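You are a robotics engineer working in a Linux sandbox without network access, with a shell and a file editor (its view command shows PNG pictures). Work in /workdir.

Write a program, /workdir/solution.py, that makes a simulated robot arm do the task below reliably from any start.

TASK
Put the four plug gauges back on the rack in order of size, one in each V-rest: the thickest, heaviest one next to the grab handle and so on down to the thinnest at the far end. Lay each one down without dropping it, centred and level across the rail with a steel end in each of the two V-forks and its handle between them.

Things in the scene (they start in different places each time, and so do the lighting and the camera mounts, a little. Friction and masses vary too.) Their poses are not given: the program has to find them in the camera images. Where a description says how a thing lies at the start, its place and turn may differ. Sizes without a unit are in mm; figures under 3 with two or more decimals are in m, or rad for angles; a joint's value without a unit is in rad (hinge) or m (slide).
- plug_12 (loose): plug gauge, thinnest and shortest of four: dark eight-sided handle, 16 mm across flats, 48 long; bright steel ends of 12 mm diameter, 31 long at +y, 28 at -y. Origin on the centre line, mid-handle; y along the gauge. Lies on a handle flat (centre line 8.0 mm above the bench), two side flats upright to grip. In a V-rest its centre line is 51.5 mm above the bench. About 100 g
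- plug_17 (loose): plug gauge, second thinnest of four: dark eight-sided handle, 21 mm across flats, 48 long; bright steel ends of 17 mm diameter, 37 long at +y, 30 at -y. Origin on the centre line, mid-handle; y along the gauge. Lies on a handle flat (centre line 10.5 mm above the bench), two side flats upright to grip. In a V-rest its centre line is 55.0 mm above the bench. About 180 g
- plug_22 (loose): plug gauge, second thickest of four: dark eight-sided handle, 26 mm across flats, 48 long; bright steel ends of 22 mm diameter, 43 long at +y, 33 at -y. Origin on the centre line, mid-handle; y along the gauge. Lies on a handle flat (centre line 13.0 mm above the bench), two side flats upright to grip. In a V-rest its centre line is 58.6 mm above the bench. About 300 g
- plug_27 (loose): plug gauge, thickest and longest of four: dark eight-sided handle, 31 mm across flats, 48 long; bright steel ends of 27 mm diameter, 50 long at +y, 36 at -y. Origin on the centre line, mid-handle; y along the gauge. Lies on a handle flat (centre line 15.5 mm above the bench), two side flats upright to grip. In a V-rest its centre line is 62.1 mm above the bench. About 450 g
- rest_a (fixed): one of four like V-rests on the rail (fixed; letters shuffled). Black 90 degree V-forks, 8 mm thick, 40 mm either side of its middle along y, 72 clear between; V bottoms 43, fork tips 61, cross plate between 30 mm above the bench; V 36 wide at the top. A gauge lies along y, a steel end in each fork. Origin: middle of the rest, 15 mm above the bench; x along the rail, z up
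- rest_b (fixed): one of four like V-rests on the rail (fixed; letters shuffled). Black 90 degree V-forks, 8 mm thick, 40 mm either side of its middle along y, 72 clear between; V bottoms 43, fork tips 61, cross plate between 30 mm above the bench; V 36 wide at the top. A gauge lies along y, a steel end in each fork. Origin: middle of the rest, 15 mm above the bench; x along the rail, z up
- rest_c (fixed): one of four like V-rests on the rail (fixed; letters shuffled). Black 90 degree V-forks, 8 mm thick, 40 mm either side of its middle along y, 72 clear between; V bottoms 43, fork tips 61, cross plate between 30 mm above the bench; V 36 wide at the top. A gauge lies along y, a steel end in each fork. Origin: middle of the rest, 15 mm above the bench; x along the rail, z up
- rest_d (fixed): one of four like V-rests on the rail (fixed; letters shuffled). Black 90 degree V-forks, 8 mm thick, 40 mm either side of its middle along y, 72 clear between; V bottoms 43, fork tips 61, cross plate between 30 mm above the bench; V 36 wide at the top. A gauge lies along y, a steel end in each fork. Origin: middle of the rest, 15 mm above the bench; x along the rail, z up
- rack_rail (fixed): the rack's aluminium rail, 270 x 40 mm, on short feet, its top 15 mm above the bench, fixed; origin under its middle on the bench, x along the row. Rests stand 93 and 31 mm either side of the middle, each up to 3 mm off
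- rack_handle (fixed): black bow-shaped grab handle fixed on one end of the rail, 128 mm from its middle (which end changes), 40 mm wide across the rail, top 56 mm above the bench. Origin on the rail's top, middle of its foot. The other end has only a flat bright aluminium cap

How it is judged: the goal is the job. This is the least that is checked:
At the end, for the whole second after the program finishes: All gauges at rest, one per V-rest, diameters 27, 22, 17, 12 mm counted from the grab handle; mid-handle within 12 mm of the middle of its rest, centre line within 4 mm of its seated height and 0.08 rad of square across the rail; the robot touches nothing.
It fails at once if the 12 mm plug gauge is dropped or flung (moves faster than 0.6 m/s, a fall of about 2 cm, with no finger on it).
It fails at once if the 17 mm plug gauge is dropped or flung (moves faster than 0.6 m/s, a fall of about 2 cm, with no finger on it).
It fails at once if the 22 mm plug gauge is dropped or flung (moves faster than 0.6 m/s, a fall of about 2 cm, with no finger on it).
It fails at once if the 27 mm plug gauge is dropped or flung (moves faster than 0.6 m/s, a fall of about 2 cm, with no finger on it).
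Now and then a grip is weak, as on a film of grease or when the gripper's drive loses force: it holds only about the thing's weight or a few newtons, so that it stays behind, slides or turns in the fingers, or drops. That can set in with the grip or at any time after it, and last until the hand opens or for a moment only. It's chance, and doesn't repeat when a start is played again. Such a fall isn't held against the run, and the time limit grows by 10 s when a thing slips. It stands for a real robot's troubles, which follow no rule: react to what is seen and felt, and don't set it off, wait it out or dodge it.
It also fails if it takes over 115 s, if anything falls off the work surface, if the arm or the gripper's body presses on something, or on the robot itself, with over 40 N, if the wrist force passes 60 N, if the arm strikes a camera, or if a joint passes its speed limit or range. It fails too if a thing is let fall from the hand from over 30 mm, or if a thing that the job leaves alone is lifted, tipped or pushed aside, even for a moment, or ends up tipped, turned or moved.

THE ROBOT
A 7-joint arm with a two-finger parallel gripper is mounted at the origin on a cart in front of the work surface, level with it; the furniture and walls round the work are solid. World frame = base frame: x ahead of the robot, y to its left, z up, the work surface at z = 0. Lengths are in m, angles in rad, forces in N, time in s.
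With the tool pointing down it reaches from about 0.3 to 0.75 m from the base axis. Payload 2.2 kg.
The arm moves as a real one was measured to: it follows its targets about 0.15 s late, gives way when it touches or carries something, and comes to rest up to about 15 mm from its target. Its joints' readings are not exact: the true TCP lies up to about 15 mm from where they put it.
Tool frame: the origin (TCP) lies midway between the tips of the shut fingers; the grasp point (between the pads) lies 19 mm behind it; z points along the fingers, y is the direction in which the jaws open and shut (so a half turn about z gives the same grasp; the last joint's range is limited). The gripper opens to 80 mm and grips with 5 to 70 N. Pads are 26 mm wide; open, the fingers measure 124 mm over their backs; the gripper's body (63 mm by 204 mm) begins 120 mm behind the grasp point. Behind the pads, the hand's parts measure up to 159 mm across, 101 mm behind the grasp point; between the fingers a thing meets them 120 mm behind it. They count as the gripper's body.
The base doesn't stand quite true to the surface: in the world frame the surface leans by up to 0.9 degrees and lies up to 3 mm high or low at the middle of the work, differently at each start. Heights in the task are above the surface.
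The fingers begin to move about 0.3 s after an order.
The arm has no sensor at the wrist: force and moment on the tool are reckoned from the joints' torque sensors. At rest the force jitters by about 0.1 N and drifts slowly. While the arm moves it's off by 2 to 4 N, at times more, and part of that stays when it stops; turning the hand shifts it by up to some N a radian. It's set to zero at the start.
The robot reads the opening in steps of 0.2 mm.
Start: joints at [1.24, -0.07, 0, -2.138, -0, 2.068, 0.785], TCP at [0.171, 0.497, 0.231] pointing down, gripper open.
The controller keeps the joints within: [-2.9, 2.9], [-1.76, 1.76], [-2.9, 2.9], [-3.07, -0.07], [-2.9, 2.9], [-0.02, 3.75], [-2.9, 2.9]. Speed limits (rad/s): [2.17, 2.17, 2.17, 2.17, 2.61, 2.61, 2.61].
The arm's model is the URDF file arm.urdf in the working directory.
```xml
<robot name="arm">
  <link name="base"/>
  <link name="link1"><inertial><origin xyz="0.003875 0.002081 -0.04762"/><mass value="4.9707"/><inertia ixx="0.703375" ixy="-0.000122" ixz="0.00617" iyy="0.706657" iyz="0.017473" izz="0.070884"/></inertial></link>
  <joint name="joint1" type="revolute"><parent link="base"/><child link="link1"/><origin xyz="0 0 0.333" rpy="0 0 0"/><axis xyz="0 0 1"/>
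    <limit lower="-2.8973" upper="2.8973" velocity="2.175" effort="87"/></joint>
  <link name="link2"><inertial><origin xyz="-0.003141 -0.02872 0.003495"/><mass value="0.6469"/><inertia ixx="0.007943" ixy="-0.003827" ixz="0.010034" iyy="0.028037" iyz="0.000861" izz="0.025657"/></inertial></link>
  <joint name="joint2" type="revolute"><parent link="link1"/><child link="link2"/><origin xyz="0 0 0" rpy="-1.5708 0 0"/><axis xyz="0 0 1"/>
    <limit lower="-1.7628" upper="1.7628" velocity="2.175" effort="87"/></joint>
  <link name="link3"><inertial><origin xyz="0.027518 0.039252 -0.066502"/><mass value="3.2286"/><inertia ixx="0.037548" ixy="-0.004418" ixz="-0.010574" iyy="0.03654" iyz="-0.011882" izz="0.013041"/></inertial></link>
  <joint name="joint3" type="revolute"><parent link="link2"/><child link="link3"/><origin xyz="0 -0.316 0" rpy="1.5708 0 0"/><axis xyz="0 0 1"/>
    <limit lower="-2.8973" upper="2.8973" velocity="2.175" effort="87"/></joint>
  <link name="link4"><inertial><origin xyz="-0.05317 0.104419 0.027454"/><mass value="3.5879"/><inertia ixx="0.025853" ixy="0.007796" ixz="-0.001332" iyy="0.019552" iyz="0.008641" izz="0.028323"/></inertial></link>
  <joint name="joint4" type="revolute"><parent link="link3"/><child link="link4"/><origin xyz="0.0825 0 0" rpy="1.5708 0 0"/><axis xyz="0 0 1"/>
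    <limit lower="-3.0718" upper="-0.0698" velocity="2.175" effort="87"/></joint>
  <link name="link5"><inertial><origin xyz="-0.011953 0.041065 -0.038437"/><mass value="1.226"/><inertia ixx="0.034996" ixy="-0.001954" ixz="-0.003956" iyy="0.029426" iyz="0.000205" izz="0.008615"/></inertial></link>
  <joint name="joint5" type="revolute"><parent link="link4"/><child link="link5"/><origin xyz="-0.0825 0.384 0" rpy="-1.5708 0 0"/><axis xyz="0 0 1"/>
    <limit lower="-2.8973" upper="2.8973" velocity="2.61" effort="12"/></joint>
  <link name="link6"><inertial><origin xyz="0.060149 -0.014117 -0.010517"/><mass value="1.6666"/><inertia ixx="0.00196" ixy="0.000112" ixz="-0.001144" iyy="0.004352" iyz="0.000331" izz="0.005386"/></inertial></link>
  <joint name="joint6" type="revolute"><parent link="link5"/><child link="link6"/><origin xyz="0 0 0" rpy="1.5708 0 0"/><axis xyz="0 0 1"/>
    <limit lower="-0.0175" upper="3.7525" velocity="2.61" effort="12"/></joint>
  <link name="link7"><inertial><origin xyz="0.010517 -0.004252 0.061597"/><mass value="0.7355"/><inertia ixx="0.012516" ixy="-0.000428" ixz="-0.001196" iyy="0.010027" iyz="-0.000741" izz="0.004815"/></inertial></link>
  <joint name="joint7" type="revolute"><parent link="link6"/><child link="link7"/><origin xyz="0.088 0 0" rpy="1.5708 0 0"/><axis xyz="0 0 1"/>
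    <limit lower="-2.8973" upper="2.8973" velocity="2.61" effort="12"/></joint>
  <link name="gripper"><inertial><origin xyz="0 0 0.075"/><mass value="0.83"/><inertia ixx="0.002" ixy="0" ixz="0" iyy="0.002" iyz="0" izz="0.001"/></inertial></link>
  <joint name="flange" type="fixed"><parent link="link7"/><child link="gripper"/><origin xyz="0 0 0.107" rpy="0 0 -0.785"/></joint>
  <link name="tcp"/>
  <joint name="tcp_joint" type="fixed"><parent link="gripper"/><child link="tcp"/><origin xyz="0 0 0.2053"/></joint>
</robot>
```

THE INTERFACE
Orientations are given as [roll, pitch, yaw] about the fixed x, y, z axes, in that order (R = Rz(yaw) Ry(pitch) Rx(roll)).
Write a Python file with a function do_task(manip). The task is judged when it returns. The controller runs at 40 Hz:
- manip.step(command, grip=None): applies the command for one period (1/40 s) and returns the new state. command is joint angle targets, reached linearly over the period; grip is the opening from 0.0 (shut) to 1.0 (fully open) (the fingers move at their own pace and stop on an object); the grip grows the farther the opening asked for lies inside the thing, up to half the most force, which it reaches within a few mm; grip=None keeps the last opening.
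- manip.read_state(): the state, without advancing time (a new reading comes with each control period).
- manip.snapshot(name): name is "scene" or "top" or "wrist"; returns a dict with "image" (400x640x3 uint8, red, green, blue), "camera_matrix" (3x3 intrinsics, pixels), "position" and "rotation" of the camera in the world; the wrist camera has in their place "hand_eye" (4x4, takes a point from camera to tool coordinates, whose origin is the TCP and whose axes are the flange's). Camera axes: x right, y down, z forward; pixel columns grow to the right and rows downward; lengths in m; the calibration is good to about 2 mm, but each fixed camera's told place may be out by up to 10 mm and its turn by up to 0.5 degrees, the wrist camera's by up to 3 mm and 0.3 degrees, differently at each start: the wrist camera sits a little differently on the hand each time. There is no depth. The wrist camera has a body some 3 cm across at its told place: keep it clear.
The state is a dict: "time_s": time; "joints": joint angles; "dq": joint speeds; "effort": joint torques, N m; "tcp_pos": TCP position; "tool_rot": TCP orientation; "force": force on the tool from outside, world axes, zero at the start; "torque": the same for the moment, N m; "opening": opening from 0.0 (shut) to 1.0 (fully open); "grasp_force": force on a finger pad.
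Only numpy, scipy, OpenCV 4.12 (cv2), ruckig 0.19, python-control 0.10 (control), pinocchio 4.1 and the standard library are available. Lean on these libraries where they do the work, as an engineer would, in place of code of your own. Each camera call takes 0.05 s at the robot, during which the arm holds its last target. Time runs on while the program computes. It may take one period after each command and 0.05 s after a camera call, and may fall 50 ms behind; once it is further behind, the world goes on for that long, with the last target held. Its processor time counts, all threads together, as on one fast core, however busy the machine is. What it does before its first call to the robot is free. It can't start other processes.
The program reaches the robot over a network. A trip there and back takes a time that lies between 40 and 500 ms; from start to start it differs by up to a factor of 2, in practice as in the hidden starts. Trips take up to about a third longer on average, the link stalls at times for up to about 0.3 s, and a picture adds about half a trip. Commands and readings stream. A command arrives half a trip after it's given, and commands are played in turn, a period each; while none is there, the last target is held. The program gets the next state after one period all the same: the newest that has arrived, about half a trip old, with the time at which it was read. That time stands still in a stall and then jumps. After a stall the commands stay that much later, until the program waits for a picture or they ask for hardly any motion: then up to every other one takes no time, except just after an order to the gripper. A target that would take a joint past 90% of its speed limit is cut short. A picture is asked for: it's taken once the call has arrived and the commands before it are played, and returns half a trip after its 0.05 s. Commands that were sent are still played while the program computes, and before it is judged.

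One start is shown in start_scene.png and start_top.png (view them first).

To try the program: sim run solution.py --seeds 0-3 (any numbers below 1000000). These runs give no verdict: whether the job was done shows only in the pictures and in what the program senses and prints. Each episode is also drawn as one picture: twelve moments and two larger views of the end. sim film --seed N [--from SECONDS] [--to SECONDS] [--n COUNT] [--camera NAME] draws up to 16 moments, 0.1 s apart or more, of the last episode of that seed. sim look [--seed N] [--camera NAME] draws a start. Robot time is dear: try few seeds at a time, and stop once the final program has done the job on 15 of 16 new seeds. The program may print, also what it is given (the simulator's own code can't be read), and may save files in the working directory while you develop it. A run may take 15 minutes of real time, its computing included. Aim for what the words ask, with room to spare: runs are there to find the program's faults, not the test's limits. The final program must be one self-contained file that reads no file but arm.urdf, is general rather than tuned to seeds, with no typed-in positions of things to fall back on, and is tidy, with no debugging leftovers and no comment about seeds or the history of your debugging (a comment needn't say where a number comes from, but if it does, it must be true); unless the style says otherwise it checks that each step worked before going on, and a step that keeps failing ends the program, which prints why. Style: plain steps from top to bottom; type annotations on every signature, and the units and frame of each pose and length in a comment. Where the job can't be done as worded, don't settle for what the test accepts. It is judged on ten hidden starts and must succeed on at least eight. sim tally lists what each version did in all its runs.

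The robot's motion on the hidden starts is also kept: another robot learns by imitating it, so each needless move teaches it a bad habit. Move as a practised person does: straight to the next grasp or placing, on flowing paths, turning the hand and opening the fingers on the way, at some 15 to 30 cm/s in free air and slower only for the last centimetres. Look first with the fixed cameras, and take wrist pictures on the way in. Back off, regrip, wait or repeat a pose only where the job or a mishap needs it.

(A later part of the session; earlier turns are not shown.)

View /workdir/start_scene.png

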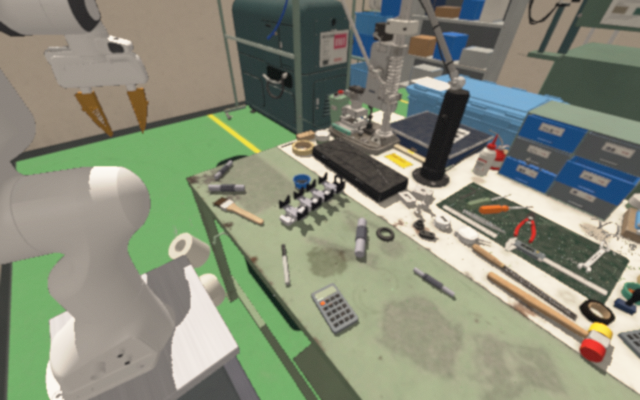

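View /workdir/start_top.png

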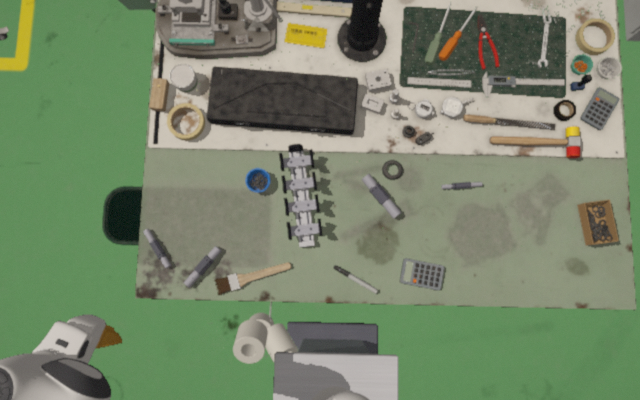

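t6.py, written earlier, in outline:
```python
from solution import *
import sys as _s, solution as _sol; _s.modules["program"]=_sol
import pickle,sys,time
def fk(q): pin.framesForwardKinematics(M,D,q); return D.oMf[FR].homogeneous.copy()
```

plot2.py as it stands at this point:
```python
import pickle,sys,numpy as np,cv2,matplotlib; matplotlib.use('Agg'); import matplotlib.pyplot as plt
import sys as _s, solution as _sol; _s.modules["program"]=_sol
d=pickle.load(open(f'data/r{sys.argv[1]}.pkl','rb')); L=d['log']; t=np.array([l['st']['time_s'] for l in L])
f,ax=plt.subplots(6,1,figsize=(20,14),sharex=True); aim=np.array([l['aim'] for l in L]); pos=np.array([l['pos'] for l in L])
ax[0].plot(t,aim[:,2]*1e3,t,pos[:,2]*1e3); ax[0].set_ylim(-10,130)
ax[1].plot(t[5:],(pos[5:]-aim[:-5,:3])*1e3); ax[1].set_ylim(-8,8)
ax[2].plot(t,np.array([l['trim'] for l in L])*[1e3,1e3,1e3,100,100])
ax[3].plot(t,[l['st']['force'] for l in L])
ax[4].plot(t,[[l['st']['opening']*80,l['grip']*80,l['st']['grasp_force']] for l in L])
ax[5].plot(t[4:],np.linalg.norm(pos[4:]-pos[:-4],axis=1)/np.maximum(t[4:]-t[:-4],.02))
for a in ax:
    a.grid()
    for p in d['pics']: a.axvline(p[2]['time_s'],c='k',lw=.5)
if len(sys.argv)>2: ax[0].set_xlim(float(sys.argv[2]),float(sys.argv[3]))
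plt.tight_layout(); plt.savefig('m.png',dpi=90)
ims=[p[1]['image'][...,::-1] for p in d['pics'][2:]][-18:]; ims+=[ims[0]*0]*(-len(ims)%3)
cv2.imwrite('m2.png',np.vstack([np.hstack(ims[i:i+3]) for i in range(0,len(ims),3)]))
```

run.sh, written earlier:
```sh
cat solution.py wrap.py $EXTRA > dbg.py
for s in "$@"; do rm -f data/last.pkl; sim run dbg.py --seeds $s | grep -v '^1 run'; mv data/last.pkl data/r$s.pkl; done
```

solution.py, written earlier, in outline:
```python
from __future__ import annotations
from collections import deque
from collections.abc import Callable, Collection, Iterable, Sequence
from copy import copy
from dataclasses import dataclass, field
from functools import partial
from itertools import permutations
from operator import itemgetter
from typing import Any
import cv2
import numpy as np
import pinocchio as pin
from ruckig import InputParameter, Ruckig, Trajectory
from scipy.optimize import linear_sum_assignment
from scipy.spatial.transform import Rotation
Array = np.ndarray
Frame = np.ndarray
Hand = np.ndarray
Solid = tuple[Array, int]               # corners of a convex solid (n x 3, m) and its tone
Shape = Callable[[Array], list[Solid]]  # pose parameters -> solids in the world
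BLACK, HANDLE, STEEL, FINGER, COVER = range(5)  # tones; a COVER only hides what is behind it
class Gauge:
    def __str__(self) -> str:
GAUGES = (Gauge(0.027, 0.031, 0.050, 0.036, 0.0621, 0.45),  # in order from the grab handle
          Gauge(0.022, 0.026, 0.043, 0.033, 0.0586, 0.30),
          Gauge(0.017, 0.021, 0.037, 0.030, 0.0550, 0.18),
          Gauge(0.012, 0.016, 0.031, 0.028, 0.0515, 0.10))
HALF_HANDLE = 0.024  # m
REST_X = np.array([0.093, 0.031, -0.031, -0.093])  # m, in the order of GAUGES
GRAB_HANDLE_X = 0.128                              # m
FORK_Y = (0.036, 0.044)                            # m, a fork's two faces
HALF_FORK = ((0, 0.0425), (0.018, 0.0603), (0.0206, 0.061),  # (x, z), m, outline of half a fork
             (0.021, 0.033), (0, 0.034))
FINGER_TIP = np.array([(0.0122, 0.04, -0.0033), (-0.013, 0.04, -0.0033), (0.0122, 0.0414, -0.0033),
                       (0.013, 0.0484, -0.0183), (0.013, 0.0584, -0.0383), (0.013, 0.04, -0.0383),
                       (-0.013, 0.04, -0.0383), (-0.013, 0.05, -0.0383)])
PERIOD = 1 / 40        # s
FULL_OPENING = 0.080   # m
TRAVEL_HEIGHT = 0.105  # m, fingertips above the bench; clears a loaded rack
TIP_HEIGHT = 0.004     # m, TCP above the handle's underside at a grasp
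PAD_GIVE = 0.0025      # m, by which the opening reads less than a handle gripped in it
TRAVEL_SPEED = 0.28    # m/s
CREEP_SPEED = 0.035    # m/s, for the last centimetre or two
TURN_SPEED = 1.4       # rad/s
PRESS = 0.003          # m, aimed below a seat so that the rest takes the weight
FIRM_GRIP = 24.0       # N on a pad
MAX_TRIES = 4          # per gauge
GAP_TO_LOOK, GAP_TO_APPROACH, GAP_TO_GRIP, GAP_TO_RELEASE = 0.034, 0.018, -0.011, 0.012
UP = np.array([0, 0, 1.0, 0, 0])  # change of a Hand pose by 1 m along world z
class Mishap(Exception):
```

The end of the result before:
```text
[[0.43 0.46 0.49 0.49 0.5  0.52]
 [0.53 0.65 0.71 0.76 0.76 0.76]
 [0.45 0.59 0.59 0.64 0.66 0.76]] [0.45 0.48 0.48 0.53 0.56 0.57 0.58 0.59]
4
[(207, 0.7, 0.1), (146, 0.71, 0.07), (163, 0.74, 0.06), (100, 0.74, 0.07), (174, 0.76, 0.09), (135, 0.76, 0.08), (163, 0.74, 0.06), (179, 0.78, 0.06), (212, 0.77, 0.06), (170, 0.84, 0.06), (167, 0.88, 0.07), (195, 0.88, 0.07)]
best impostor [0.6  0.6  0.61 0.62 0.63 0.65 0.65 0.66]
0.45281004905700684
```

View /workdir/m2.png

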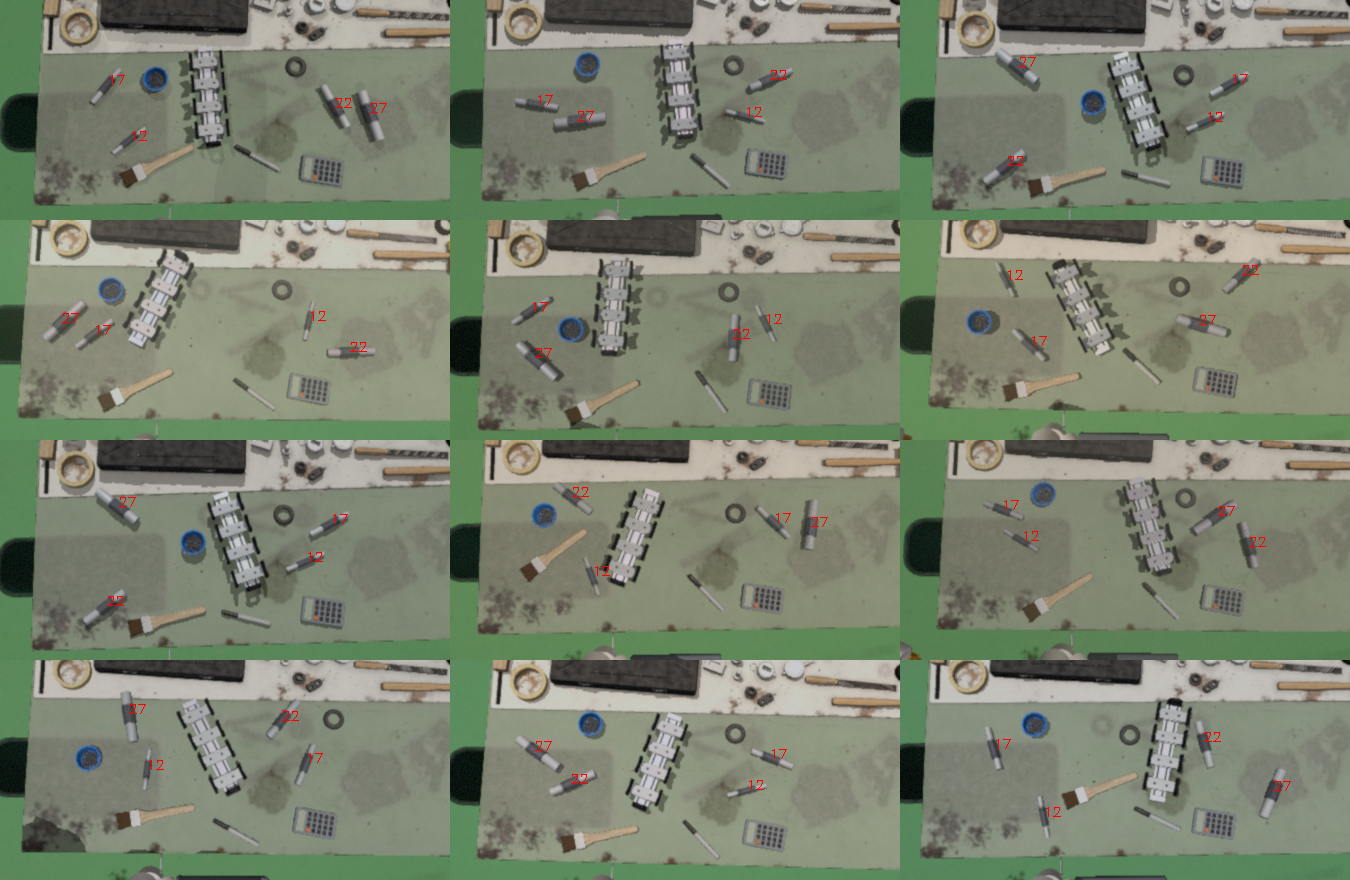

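```bash
cd /workdir; bash run.sh 177 184 134 137 179 | grep -v drawn; cat > t14.py <<'E'
from t6 import *
for k in sys.argv[1:]:
    d,V=views(k); out=[]
    import solution as S; of=S.fit
    for name,i,a,r in d['calls']:
        if name=='measure_gauge': out.append(f'g{r[1]:.2f}')
        if name=='measure_rests':
            L=[]; S.fit=lambda *x:(L.append(of(*x)),L[-1])[1]; v=V(i)
            if len(out)<8 and hp is not None: v=v.without(placed(hp,gauge_solids(hg)))
            hp=None
            S.measure_rests(v,r[0],[GAUGES[j] for j in done]); S.fit=of; out.append(f'R{L[0][1]:.2f}'); done.append(GAUGES.index(hg))
        if name=='measure_held': hp=r[0]; hg=GAUGES[a[1]]
        if name=='find_rack': done=[]
    print(k,*out)
E
python t14.py 177 184 134 137 179; python plot2.py 177
```

View /workdir/m2.png

```text
seed 177: ran (39.2 s, 1.17 s of it while the program computed)
  peaks (forces smoothed over 0.04 s; joint_speed as a share of its limit): {'wrist_N': 11.26, 'joint_speed': 0.72}
  printed:
      17 mm gauge sup 0.53 slide [ 0.1 -0.9  0.7] turn 0.01 seated at [-0.5  0.1 -0.4]
      22 mm gauge sup 0.51 slide [-0.1 -0.4 -0. ] turn 0.00 seated at [0.6 0.  2. ]
      27 mm gauge sup 0.55 slide [-0.   0.5  0.6] turn 0.01 seated at [-1.3  1.2  1.6]
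    Recovering: the 12 mm gauge slipped or caught on something.
      12 mm gauge sup 0.45 slide [0.  0.6 0.2] turn -0.00 seated at [-0.5  0.4  0.1]
    The 27 mm gauge is in its rest, 1 mm from the middle.
    The 22 mm gauge is in its rest, 1 mm from the middle.
    The 17 mm gauge is in its rest, 1 mm from the middle.
    The 12 mm gauge is in its rest, 0 mm from the middle.
seed 184: ran (37.4 s, 0.84 s of it while the program computed)
  peaks (forces smoothed over 0.04 s; joint_speed as a share of its limit): {'wrist_N': 10.51, 'joint_speed': 0.63}
  printed:
      27 mm gauge sup 0.56 slide [-0.1 -0.1  0.6] turn 0.01 seated at [-1.6 -1.1  0.2]
      17 mm gauge sup 0.56 slide [-0.  -0.4  0.5] turn 0.01 seated at [0.2 1.5 0.1]
      22 mm gauge sup 0.54 slide [ 0.1 -0.1  0.7] turn 0.02 seated at [ 1.  -2.2  2.3]
      12 mm gauge sup 0.34 slide [0.3 0.4 0.2] turn 0.00 seated at [-0.9  0.5 -6.7]
    The 27 mm gauge is in its rest, 2 mm from the middle.
    The 22 mm gauge is in its rest, 3 mm from the middle.
    The 17 mm gauge is in its rest, 2 mm from the middle.
    The 12 mm gauge is in its rest, 1 mm from the middle.
seed 134: ran (36.61 s, 1.43 s of it while the program computed)
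  peaks (forces smoothed over 0.04 s; joint_speed as a share of its limit): {'wrist_N': 10.81, 'joint_speed': 0.68}
  printed:
      12 mm gauge sup 0.60 slide [0.2 0.6 0.3] turn 0.00 seated at [-0.5 -0.9 -0.3]
      27 mm gauge sup 0.53 slide [ 0.2 -0.4  0.6] turn 0.01 seated at [1.  0.7 0.5]
      17 mm gauge sup 0.53 slide [0.2 0.1 0.8] turn 0.01 seated at [-0.1  0.8  0. ]
      22 mm gauge sup 0.55 slide [-0.  -0.5 -0.2] turn 0.00 seated at [0.  0.5 0.7]
    The 27 mm gauge is in its rest, 1 mm from the middle.
    The 22 mm gauge is in its rest, 3 mm from the middle.
    The 17 mm gauge is in its rest, 1 mm from the middle.
    Recovering: the 12 mm gauge is not seen in its rest.
    The 27 mm gauge is in its rest, 1 mm from the middle.
    The 22 mm gauge is in its rest, 3 mm from the middle.
    The 17 mm gauge is in its rest, 1 mm from the middle.
    The 12 mm gauge is in its rest, 2 mm from the middle.
seed 137: ran (42.46 s, 1.21 s of it while the program computed)
  peaks (forces smoothed over 0.04 s; joint_speed as a share of its limit): {'wrist_N': 9.47, 'joint_speed': 0.68}
  printed:
      12 mm gauge sup 0.62 slide [-0.1 -0.6 -0.3] turn -0.00 seated at [-0.7 -0.5  4.8]
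    Recovering: the 22 mm gauge slipped or caught on something.
      22 mm gauge sup 0.56 slide [-0.  -0.6 -3.5] turn -0.02 seated at [ 3.8  0.6 -0.1]
      27 mm gauge sup 0.65 slide [-0.2 -0.4 -0.3] turn -0.02 seated at [ 0.7  0.7 -0. ]
      17 mm gauge sup 0.68 slide [0.2 0.2 0.7] turn 0.02 seated at [ 0.1  2.  -0.1]
    The 27 mm gauge is in its rest, 2 mm from the middle.
    The 22 mm gauge is in its rest, 6 mm from the middle.
    The 17 mm gauge is in its rest, 3 mm from the middle.
    The 12 mm gauge is in its rest, 1 mm from the middle.
seed 179: ran (34.98 s, 0.85 s of it while the program computed)
  peaks (forces smoothed over 0.04 s; joint_speed as a share of its limit): {'wrist_N': 9.87, 'joint_speed': 0.56}
  printed:
      12 mm gauge sup 0.51 slide [ 0.2  0.5 -0. ] turn 0.00 seated at [ 0.8 -0.9  2.5]
      17 mm gauge sup 0.52 slide [-0.2 -0.2  0.3] turn -0.00 seated at [-0.1 -0.5  1.2]
      22 mm gauge sup 0.51 slide [ 0.2 -0.4  0.8] turn 0.01 seated at [ 0.7 -0.2  2. ]
      27 mm gauge sup 0.54 slide [-0.3 -0.1  0.6] turn 0.01 seated at [ 0.1 -1.1  2.8]
    The 27 mm gauge is in its rest, 1 mm from the middle.
    The 22 mm gauge is in its rest, 1 mm from the middle.
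    The 17 mm gauge is in its rest, 1 mm from the middle.
    The 12 mm gauge is in its rest, 3 mm from the middle.
177 g0.75 R0.79 g0.80 R0.77 g0.77 R0.70 g0.84 g0.87 g0.86 g0.23 g0.85 g0.19 g0.16 g0.84 g0.84 R0.61 R0.69 g0.56 g0.62 g0.74 g0.62
184 g0.74 R0.79 g0.73 R0.60 g0.78 R0.77 g0.79 R0.67 R0.58 g0.55 g0.63 g0.71 g0.66
134 g0.76 R0.78 g0.82 R0.74 g0.77 R0.59 g0.79 R0.50 R0.53 g0.54 g0.72 g0.65 g0.28 g0.68 g0.08 g0.07 g0.09 g0.71 g0.10 g0.70 R0.49 g0.64 g0.69 g0.67 g0.69
137 g0.84 R0.70 g0.63 g0.56 g0.59 g0.28 g0.32 g0.29 g0.14 g0.57 g0.60 R0.55 g0.79 R0.54 g0.79 R0.64 R0.68 g0.65 g0.70 g0.66 g0.59
179 g0.80 R0.73 g0.72 R0.74 g0.79 R0.83 g0.79 R0.69 R0.73 g0.63 g0.60 g0.65 g0.62
```

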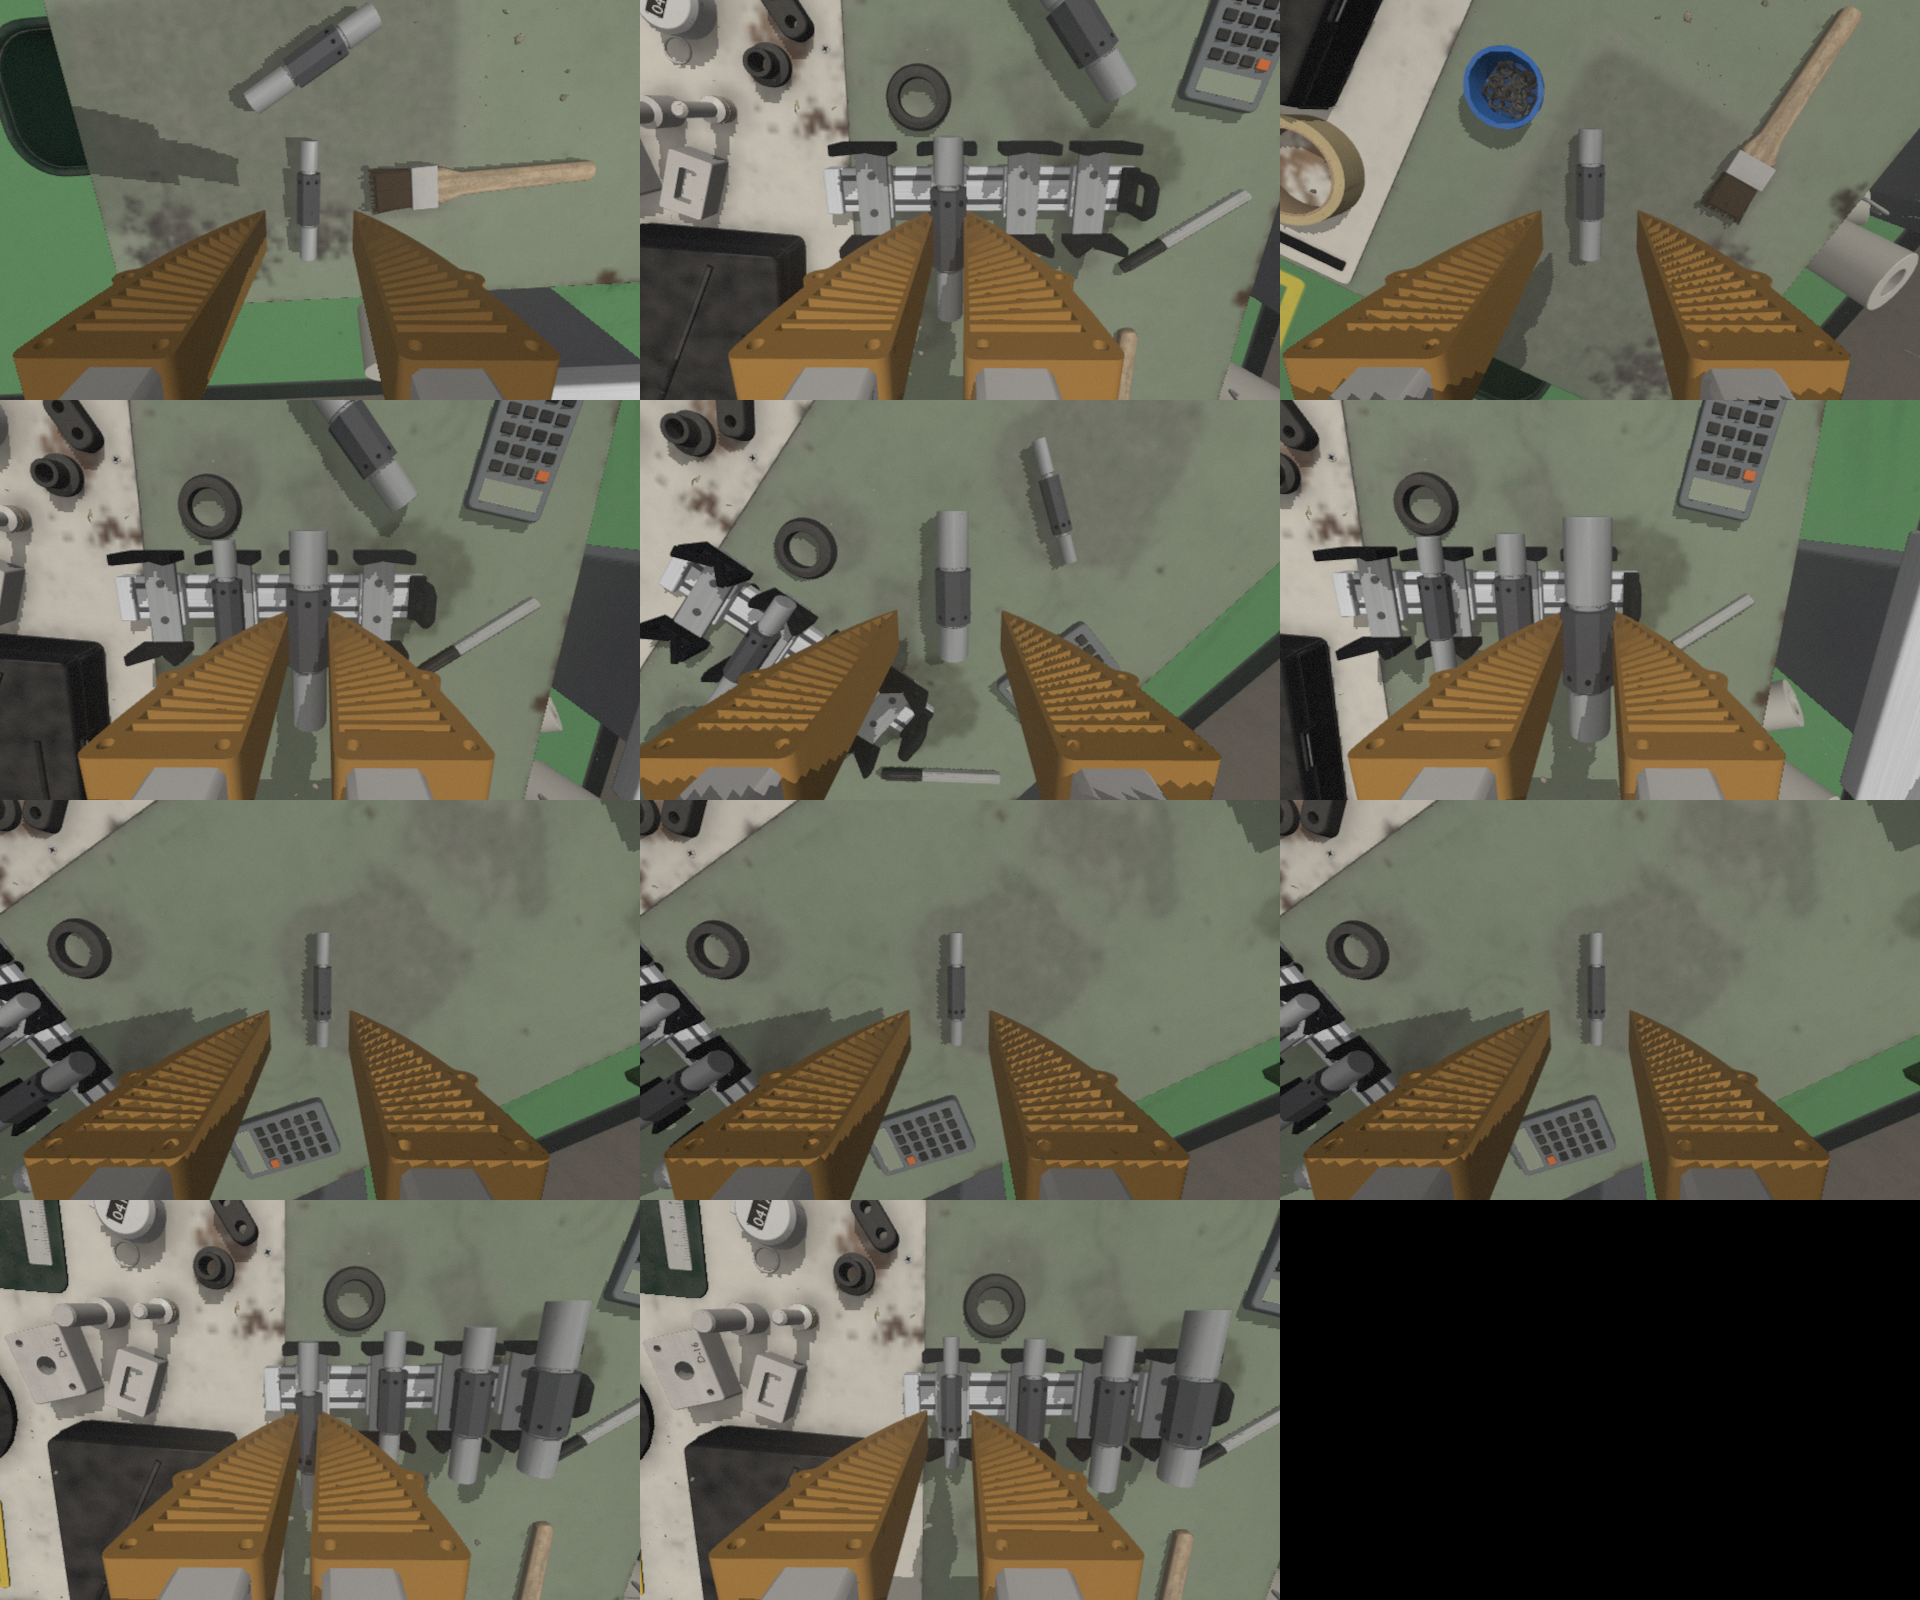

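```bash
cd /workdir; cat > t15.py <<'E'
from t6 import *
import solution as S
ims=[]
for k in ('184','137','134','177','179','13'):
    d,V=views(k); n=0
    for name,i,a,r in d['calls']:
        if name=='measure_rests':
            n+=1; R=r[0]; off=[(np.linalg.inv(R)@r[1][j])[0,3]-REST_X[j] for j in range(4)]; print(k,i,R[:3,3]*1e3,R[2,:2]*1e3,round(np.arctan2(R[1,0],R[0,0]),3),np.array(off)*1e3)
            if (k,n) in (('184',4),('137',1),('137',2),('134',5)):
                v=V(i); h=[(np.array([(sx*x,sy*y,z-GAUGES[j].seated) for x,z in HALF_FORK for y in FORK_Y]),BLACK) for j in range(4) for sx in (1,-1) for sy in (1,-1)]
                so=[placed(r[1][j//4],[x])[0] for j,x in enumerate(h)]; u=outline(v,so,3)[1]; im=cv2.resize(d['pics'][i][1]['image'][...,::-1],None,fx=2.5,fy=2.5,interpolation=cv2.INTER_CUBIC)
                for p in u: cv2.circle(im,tuple(np.round((p+.5)*2.5-.5).astype(int)),1,(0,0,255),-1)
                ims.append(im[280:720])
cv2.imwrite('m.png',np.vstack(ims))
E
python t15.py
```

View /workdir/m.png

```text
184 3 [547.7 104.    2.1] [-0.8  2. ] -2.928 [-0.2  0.9  2.  -2.7]
184 5 [547.  106.    1.7] [-6.5  0.6] -2.926 [-1.8  1.1  1.9 -1.1]
184 7 [548.7 103.9   0.9] [-8.4  2. ] -2.926 [-1.4  0.8  2.3 -1.7]
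184 9 [547.4 105.4   3.4] [-7.  -0.5] -2.931 [-0.7  0.4  1.9 -1.7]
184 10 [546.9 106.    3.2] [-5.7 -1.1] -2.926 [-0.6  0.4  1.9 -1.7]
137 3 [593.7 107.4  -2.7] [2.6 3.6] -3.017 [ 0.6  1.8 -1.3 -1.2]
137 7 [595.6 108.    0.6] [3.2 5.9] -3.017 [ 0.7  0.  -0.4 -0.4]
137 9 [595.  108.   -0.3] [-1.2  9.2] -3.017 [ 0.2  2.7 -1.1 -1.8]
137 11 [595.1 107.    0.3] [-1.2 10.3] -3.023 [ 0.2  2.2 -1.4 -1. ]
137 12 [595.5 107.7  -0.3] [-3.1 10.7] -3.023 [ 1.   0.1 -0.7 -0.4]
134 3 [554.5  99.6  -1. ] [-1.8  1.4] -2.864 [ 0.   0.5  0.  -0.5]
134 5 [555.2  99.8  -1.4] [2.4 3.3] -2.863 [-0.8  0.5  1.  -0.7]
134 7 [554.  101.9  -0.6] [-1.8  2.6] -2.864 [-0.2 -0.2  0.3  0. ]
134 9 [553.2 106.1  -0.7] [-2.9  1.6] -2.858 [-0.8 -0.1  0.5  0.4]
134 10 [554.1 101.9  -0.7] [-4.   0.6] -2.865 [-0.6 -0.5  0.7  0.5]
134 12 [554.1 102.   -0.2] [-0.8 -0.4] -2.865 [ 0.8 -0.5  0.4 -0.7]
177 3 [566.1 -88.1   4.3] [-8.6 -1.9] -3.105 [-2.7  1.   1.3  0.4]
177 5 [566.9 -87.9   2.5] [-10.5  -2.5] -3.105 [-2.   0.9  0.7  0.5]
177 7 [566.6 -88.    3. ] [-9.1 -3.8] -3.105 [-1.4  0.7  1.2 -0.5]
177 11 [565.8 -88.2   3.9] [-9.9 -3.9] -3.104 [-0.9  0.1  1.1 -0.3]
177 12 [566.  -88.1   4.3] [-14.2  -4.5] -3.105 [-1.1  0.4  1.  -0.2]
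179 3 [528.4 109.9  -2.7] [0.2 4.9] 2.774 [-0.7  0.6 -1.1  1.3]
179 5 [528.5 110.1  -1.8] [-1.4  9.4] 2.774 [-1.1 -0.2 -1.1  2.4]
179 7 [528.7 110.3  -3. ] [ 1.7 11.8] 2.772 [-1.  -0.4 -0.8  2.2]
179 9 [528.7 110.5  -3.5] [ 8.4 14.5] 2.769 [-1.3  0.6 -0.8  1.5]
179 10 [528.  110.7  -2.6] [12.9 17.4] 2.771 [-1.5  0.5 -0.6  1.6]
13 6 [593.4  83.    1.8] [-2. -2.] -0.238 [ 0.9 -1.4  2.3 -1.8]
13 11 [593.1  82.6   0.8] [-4.2 -5. ] -0.24 [ 0.9 -1.8  2.3 -1.4]
13 16 [593.6  82.8   0.8] [-5.7 -6.4] -0.241 [ 1.4 -1.4  2.1 -2. ]
13 20 [593.   82.5   1. ] [-2.7 -7.8] -0.239 [ 0.4 -1.7  2.8 -1.5]
13 22 [593.4  82.3   1.3] [-5.  -7.9] -0.241 [ 0.4 -1.9  3.2 -1.6]
```

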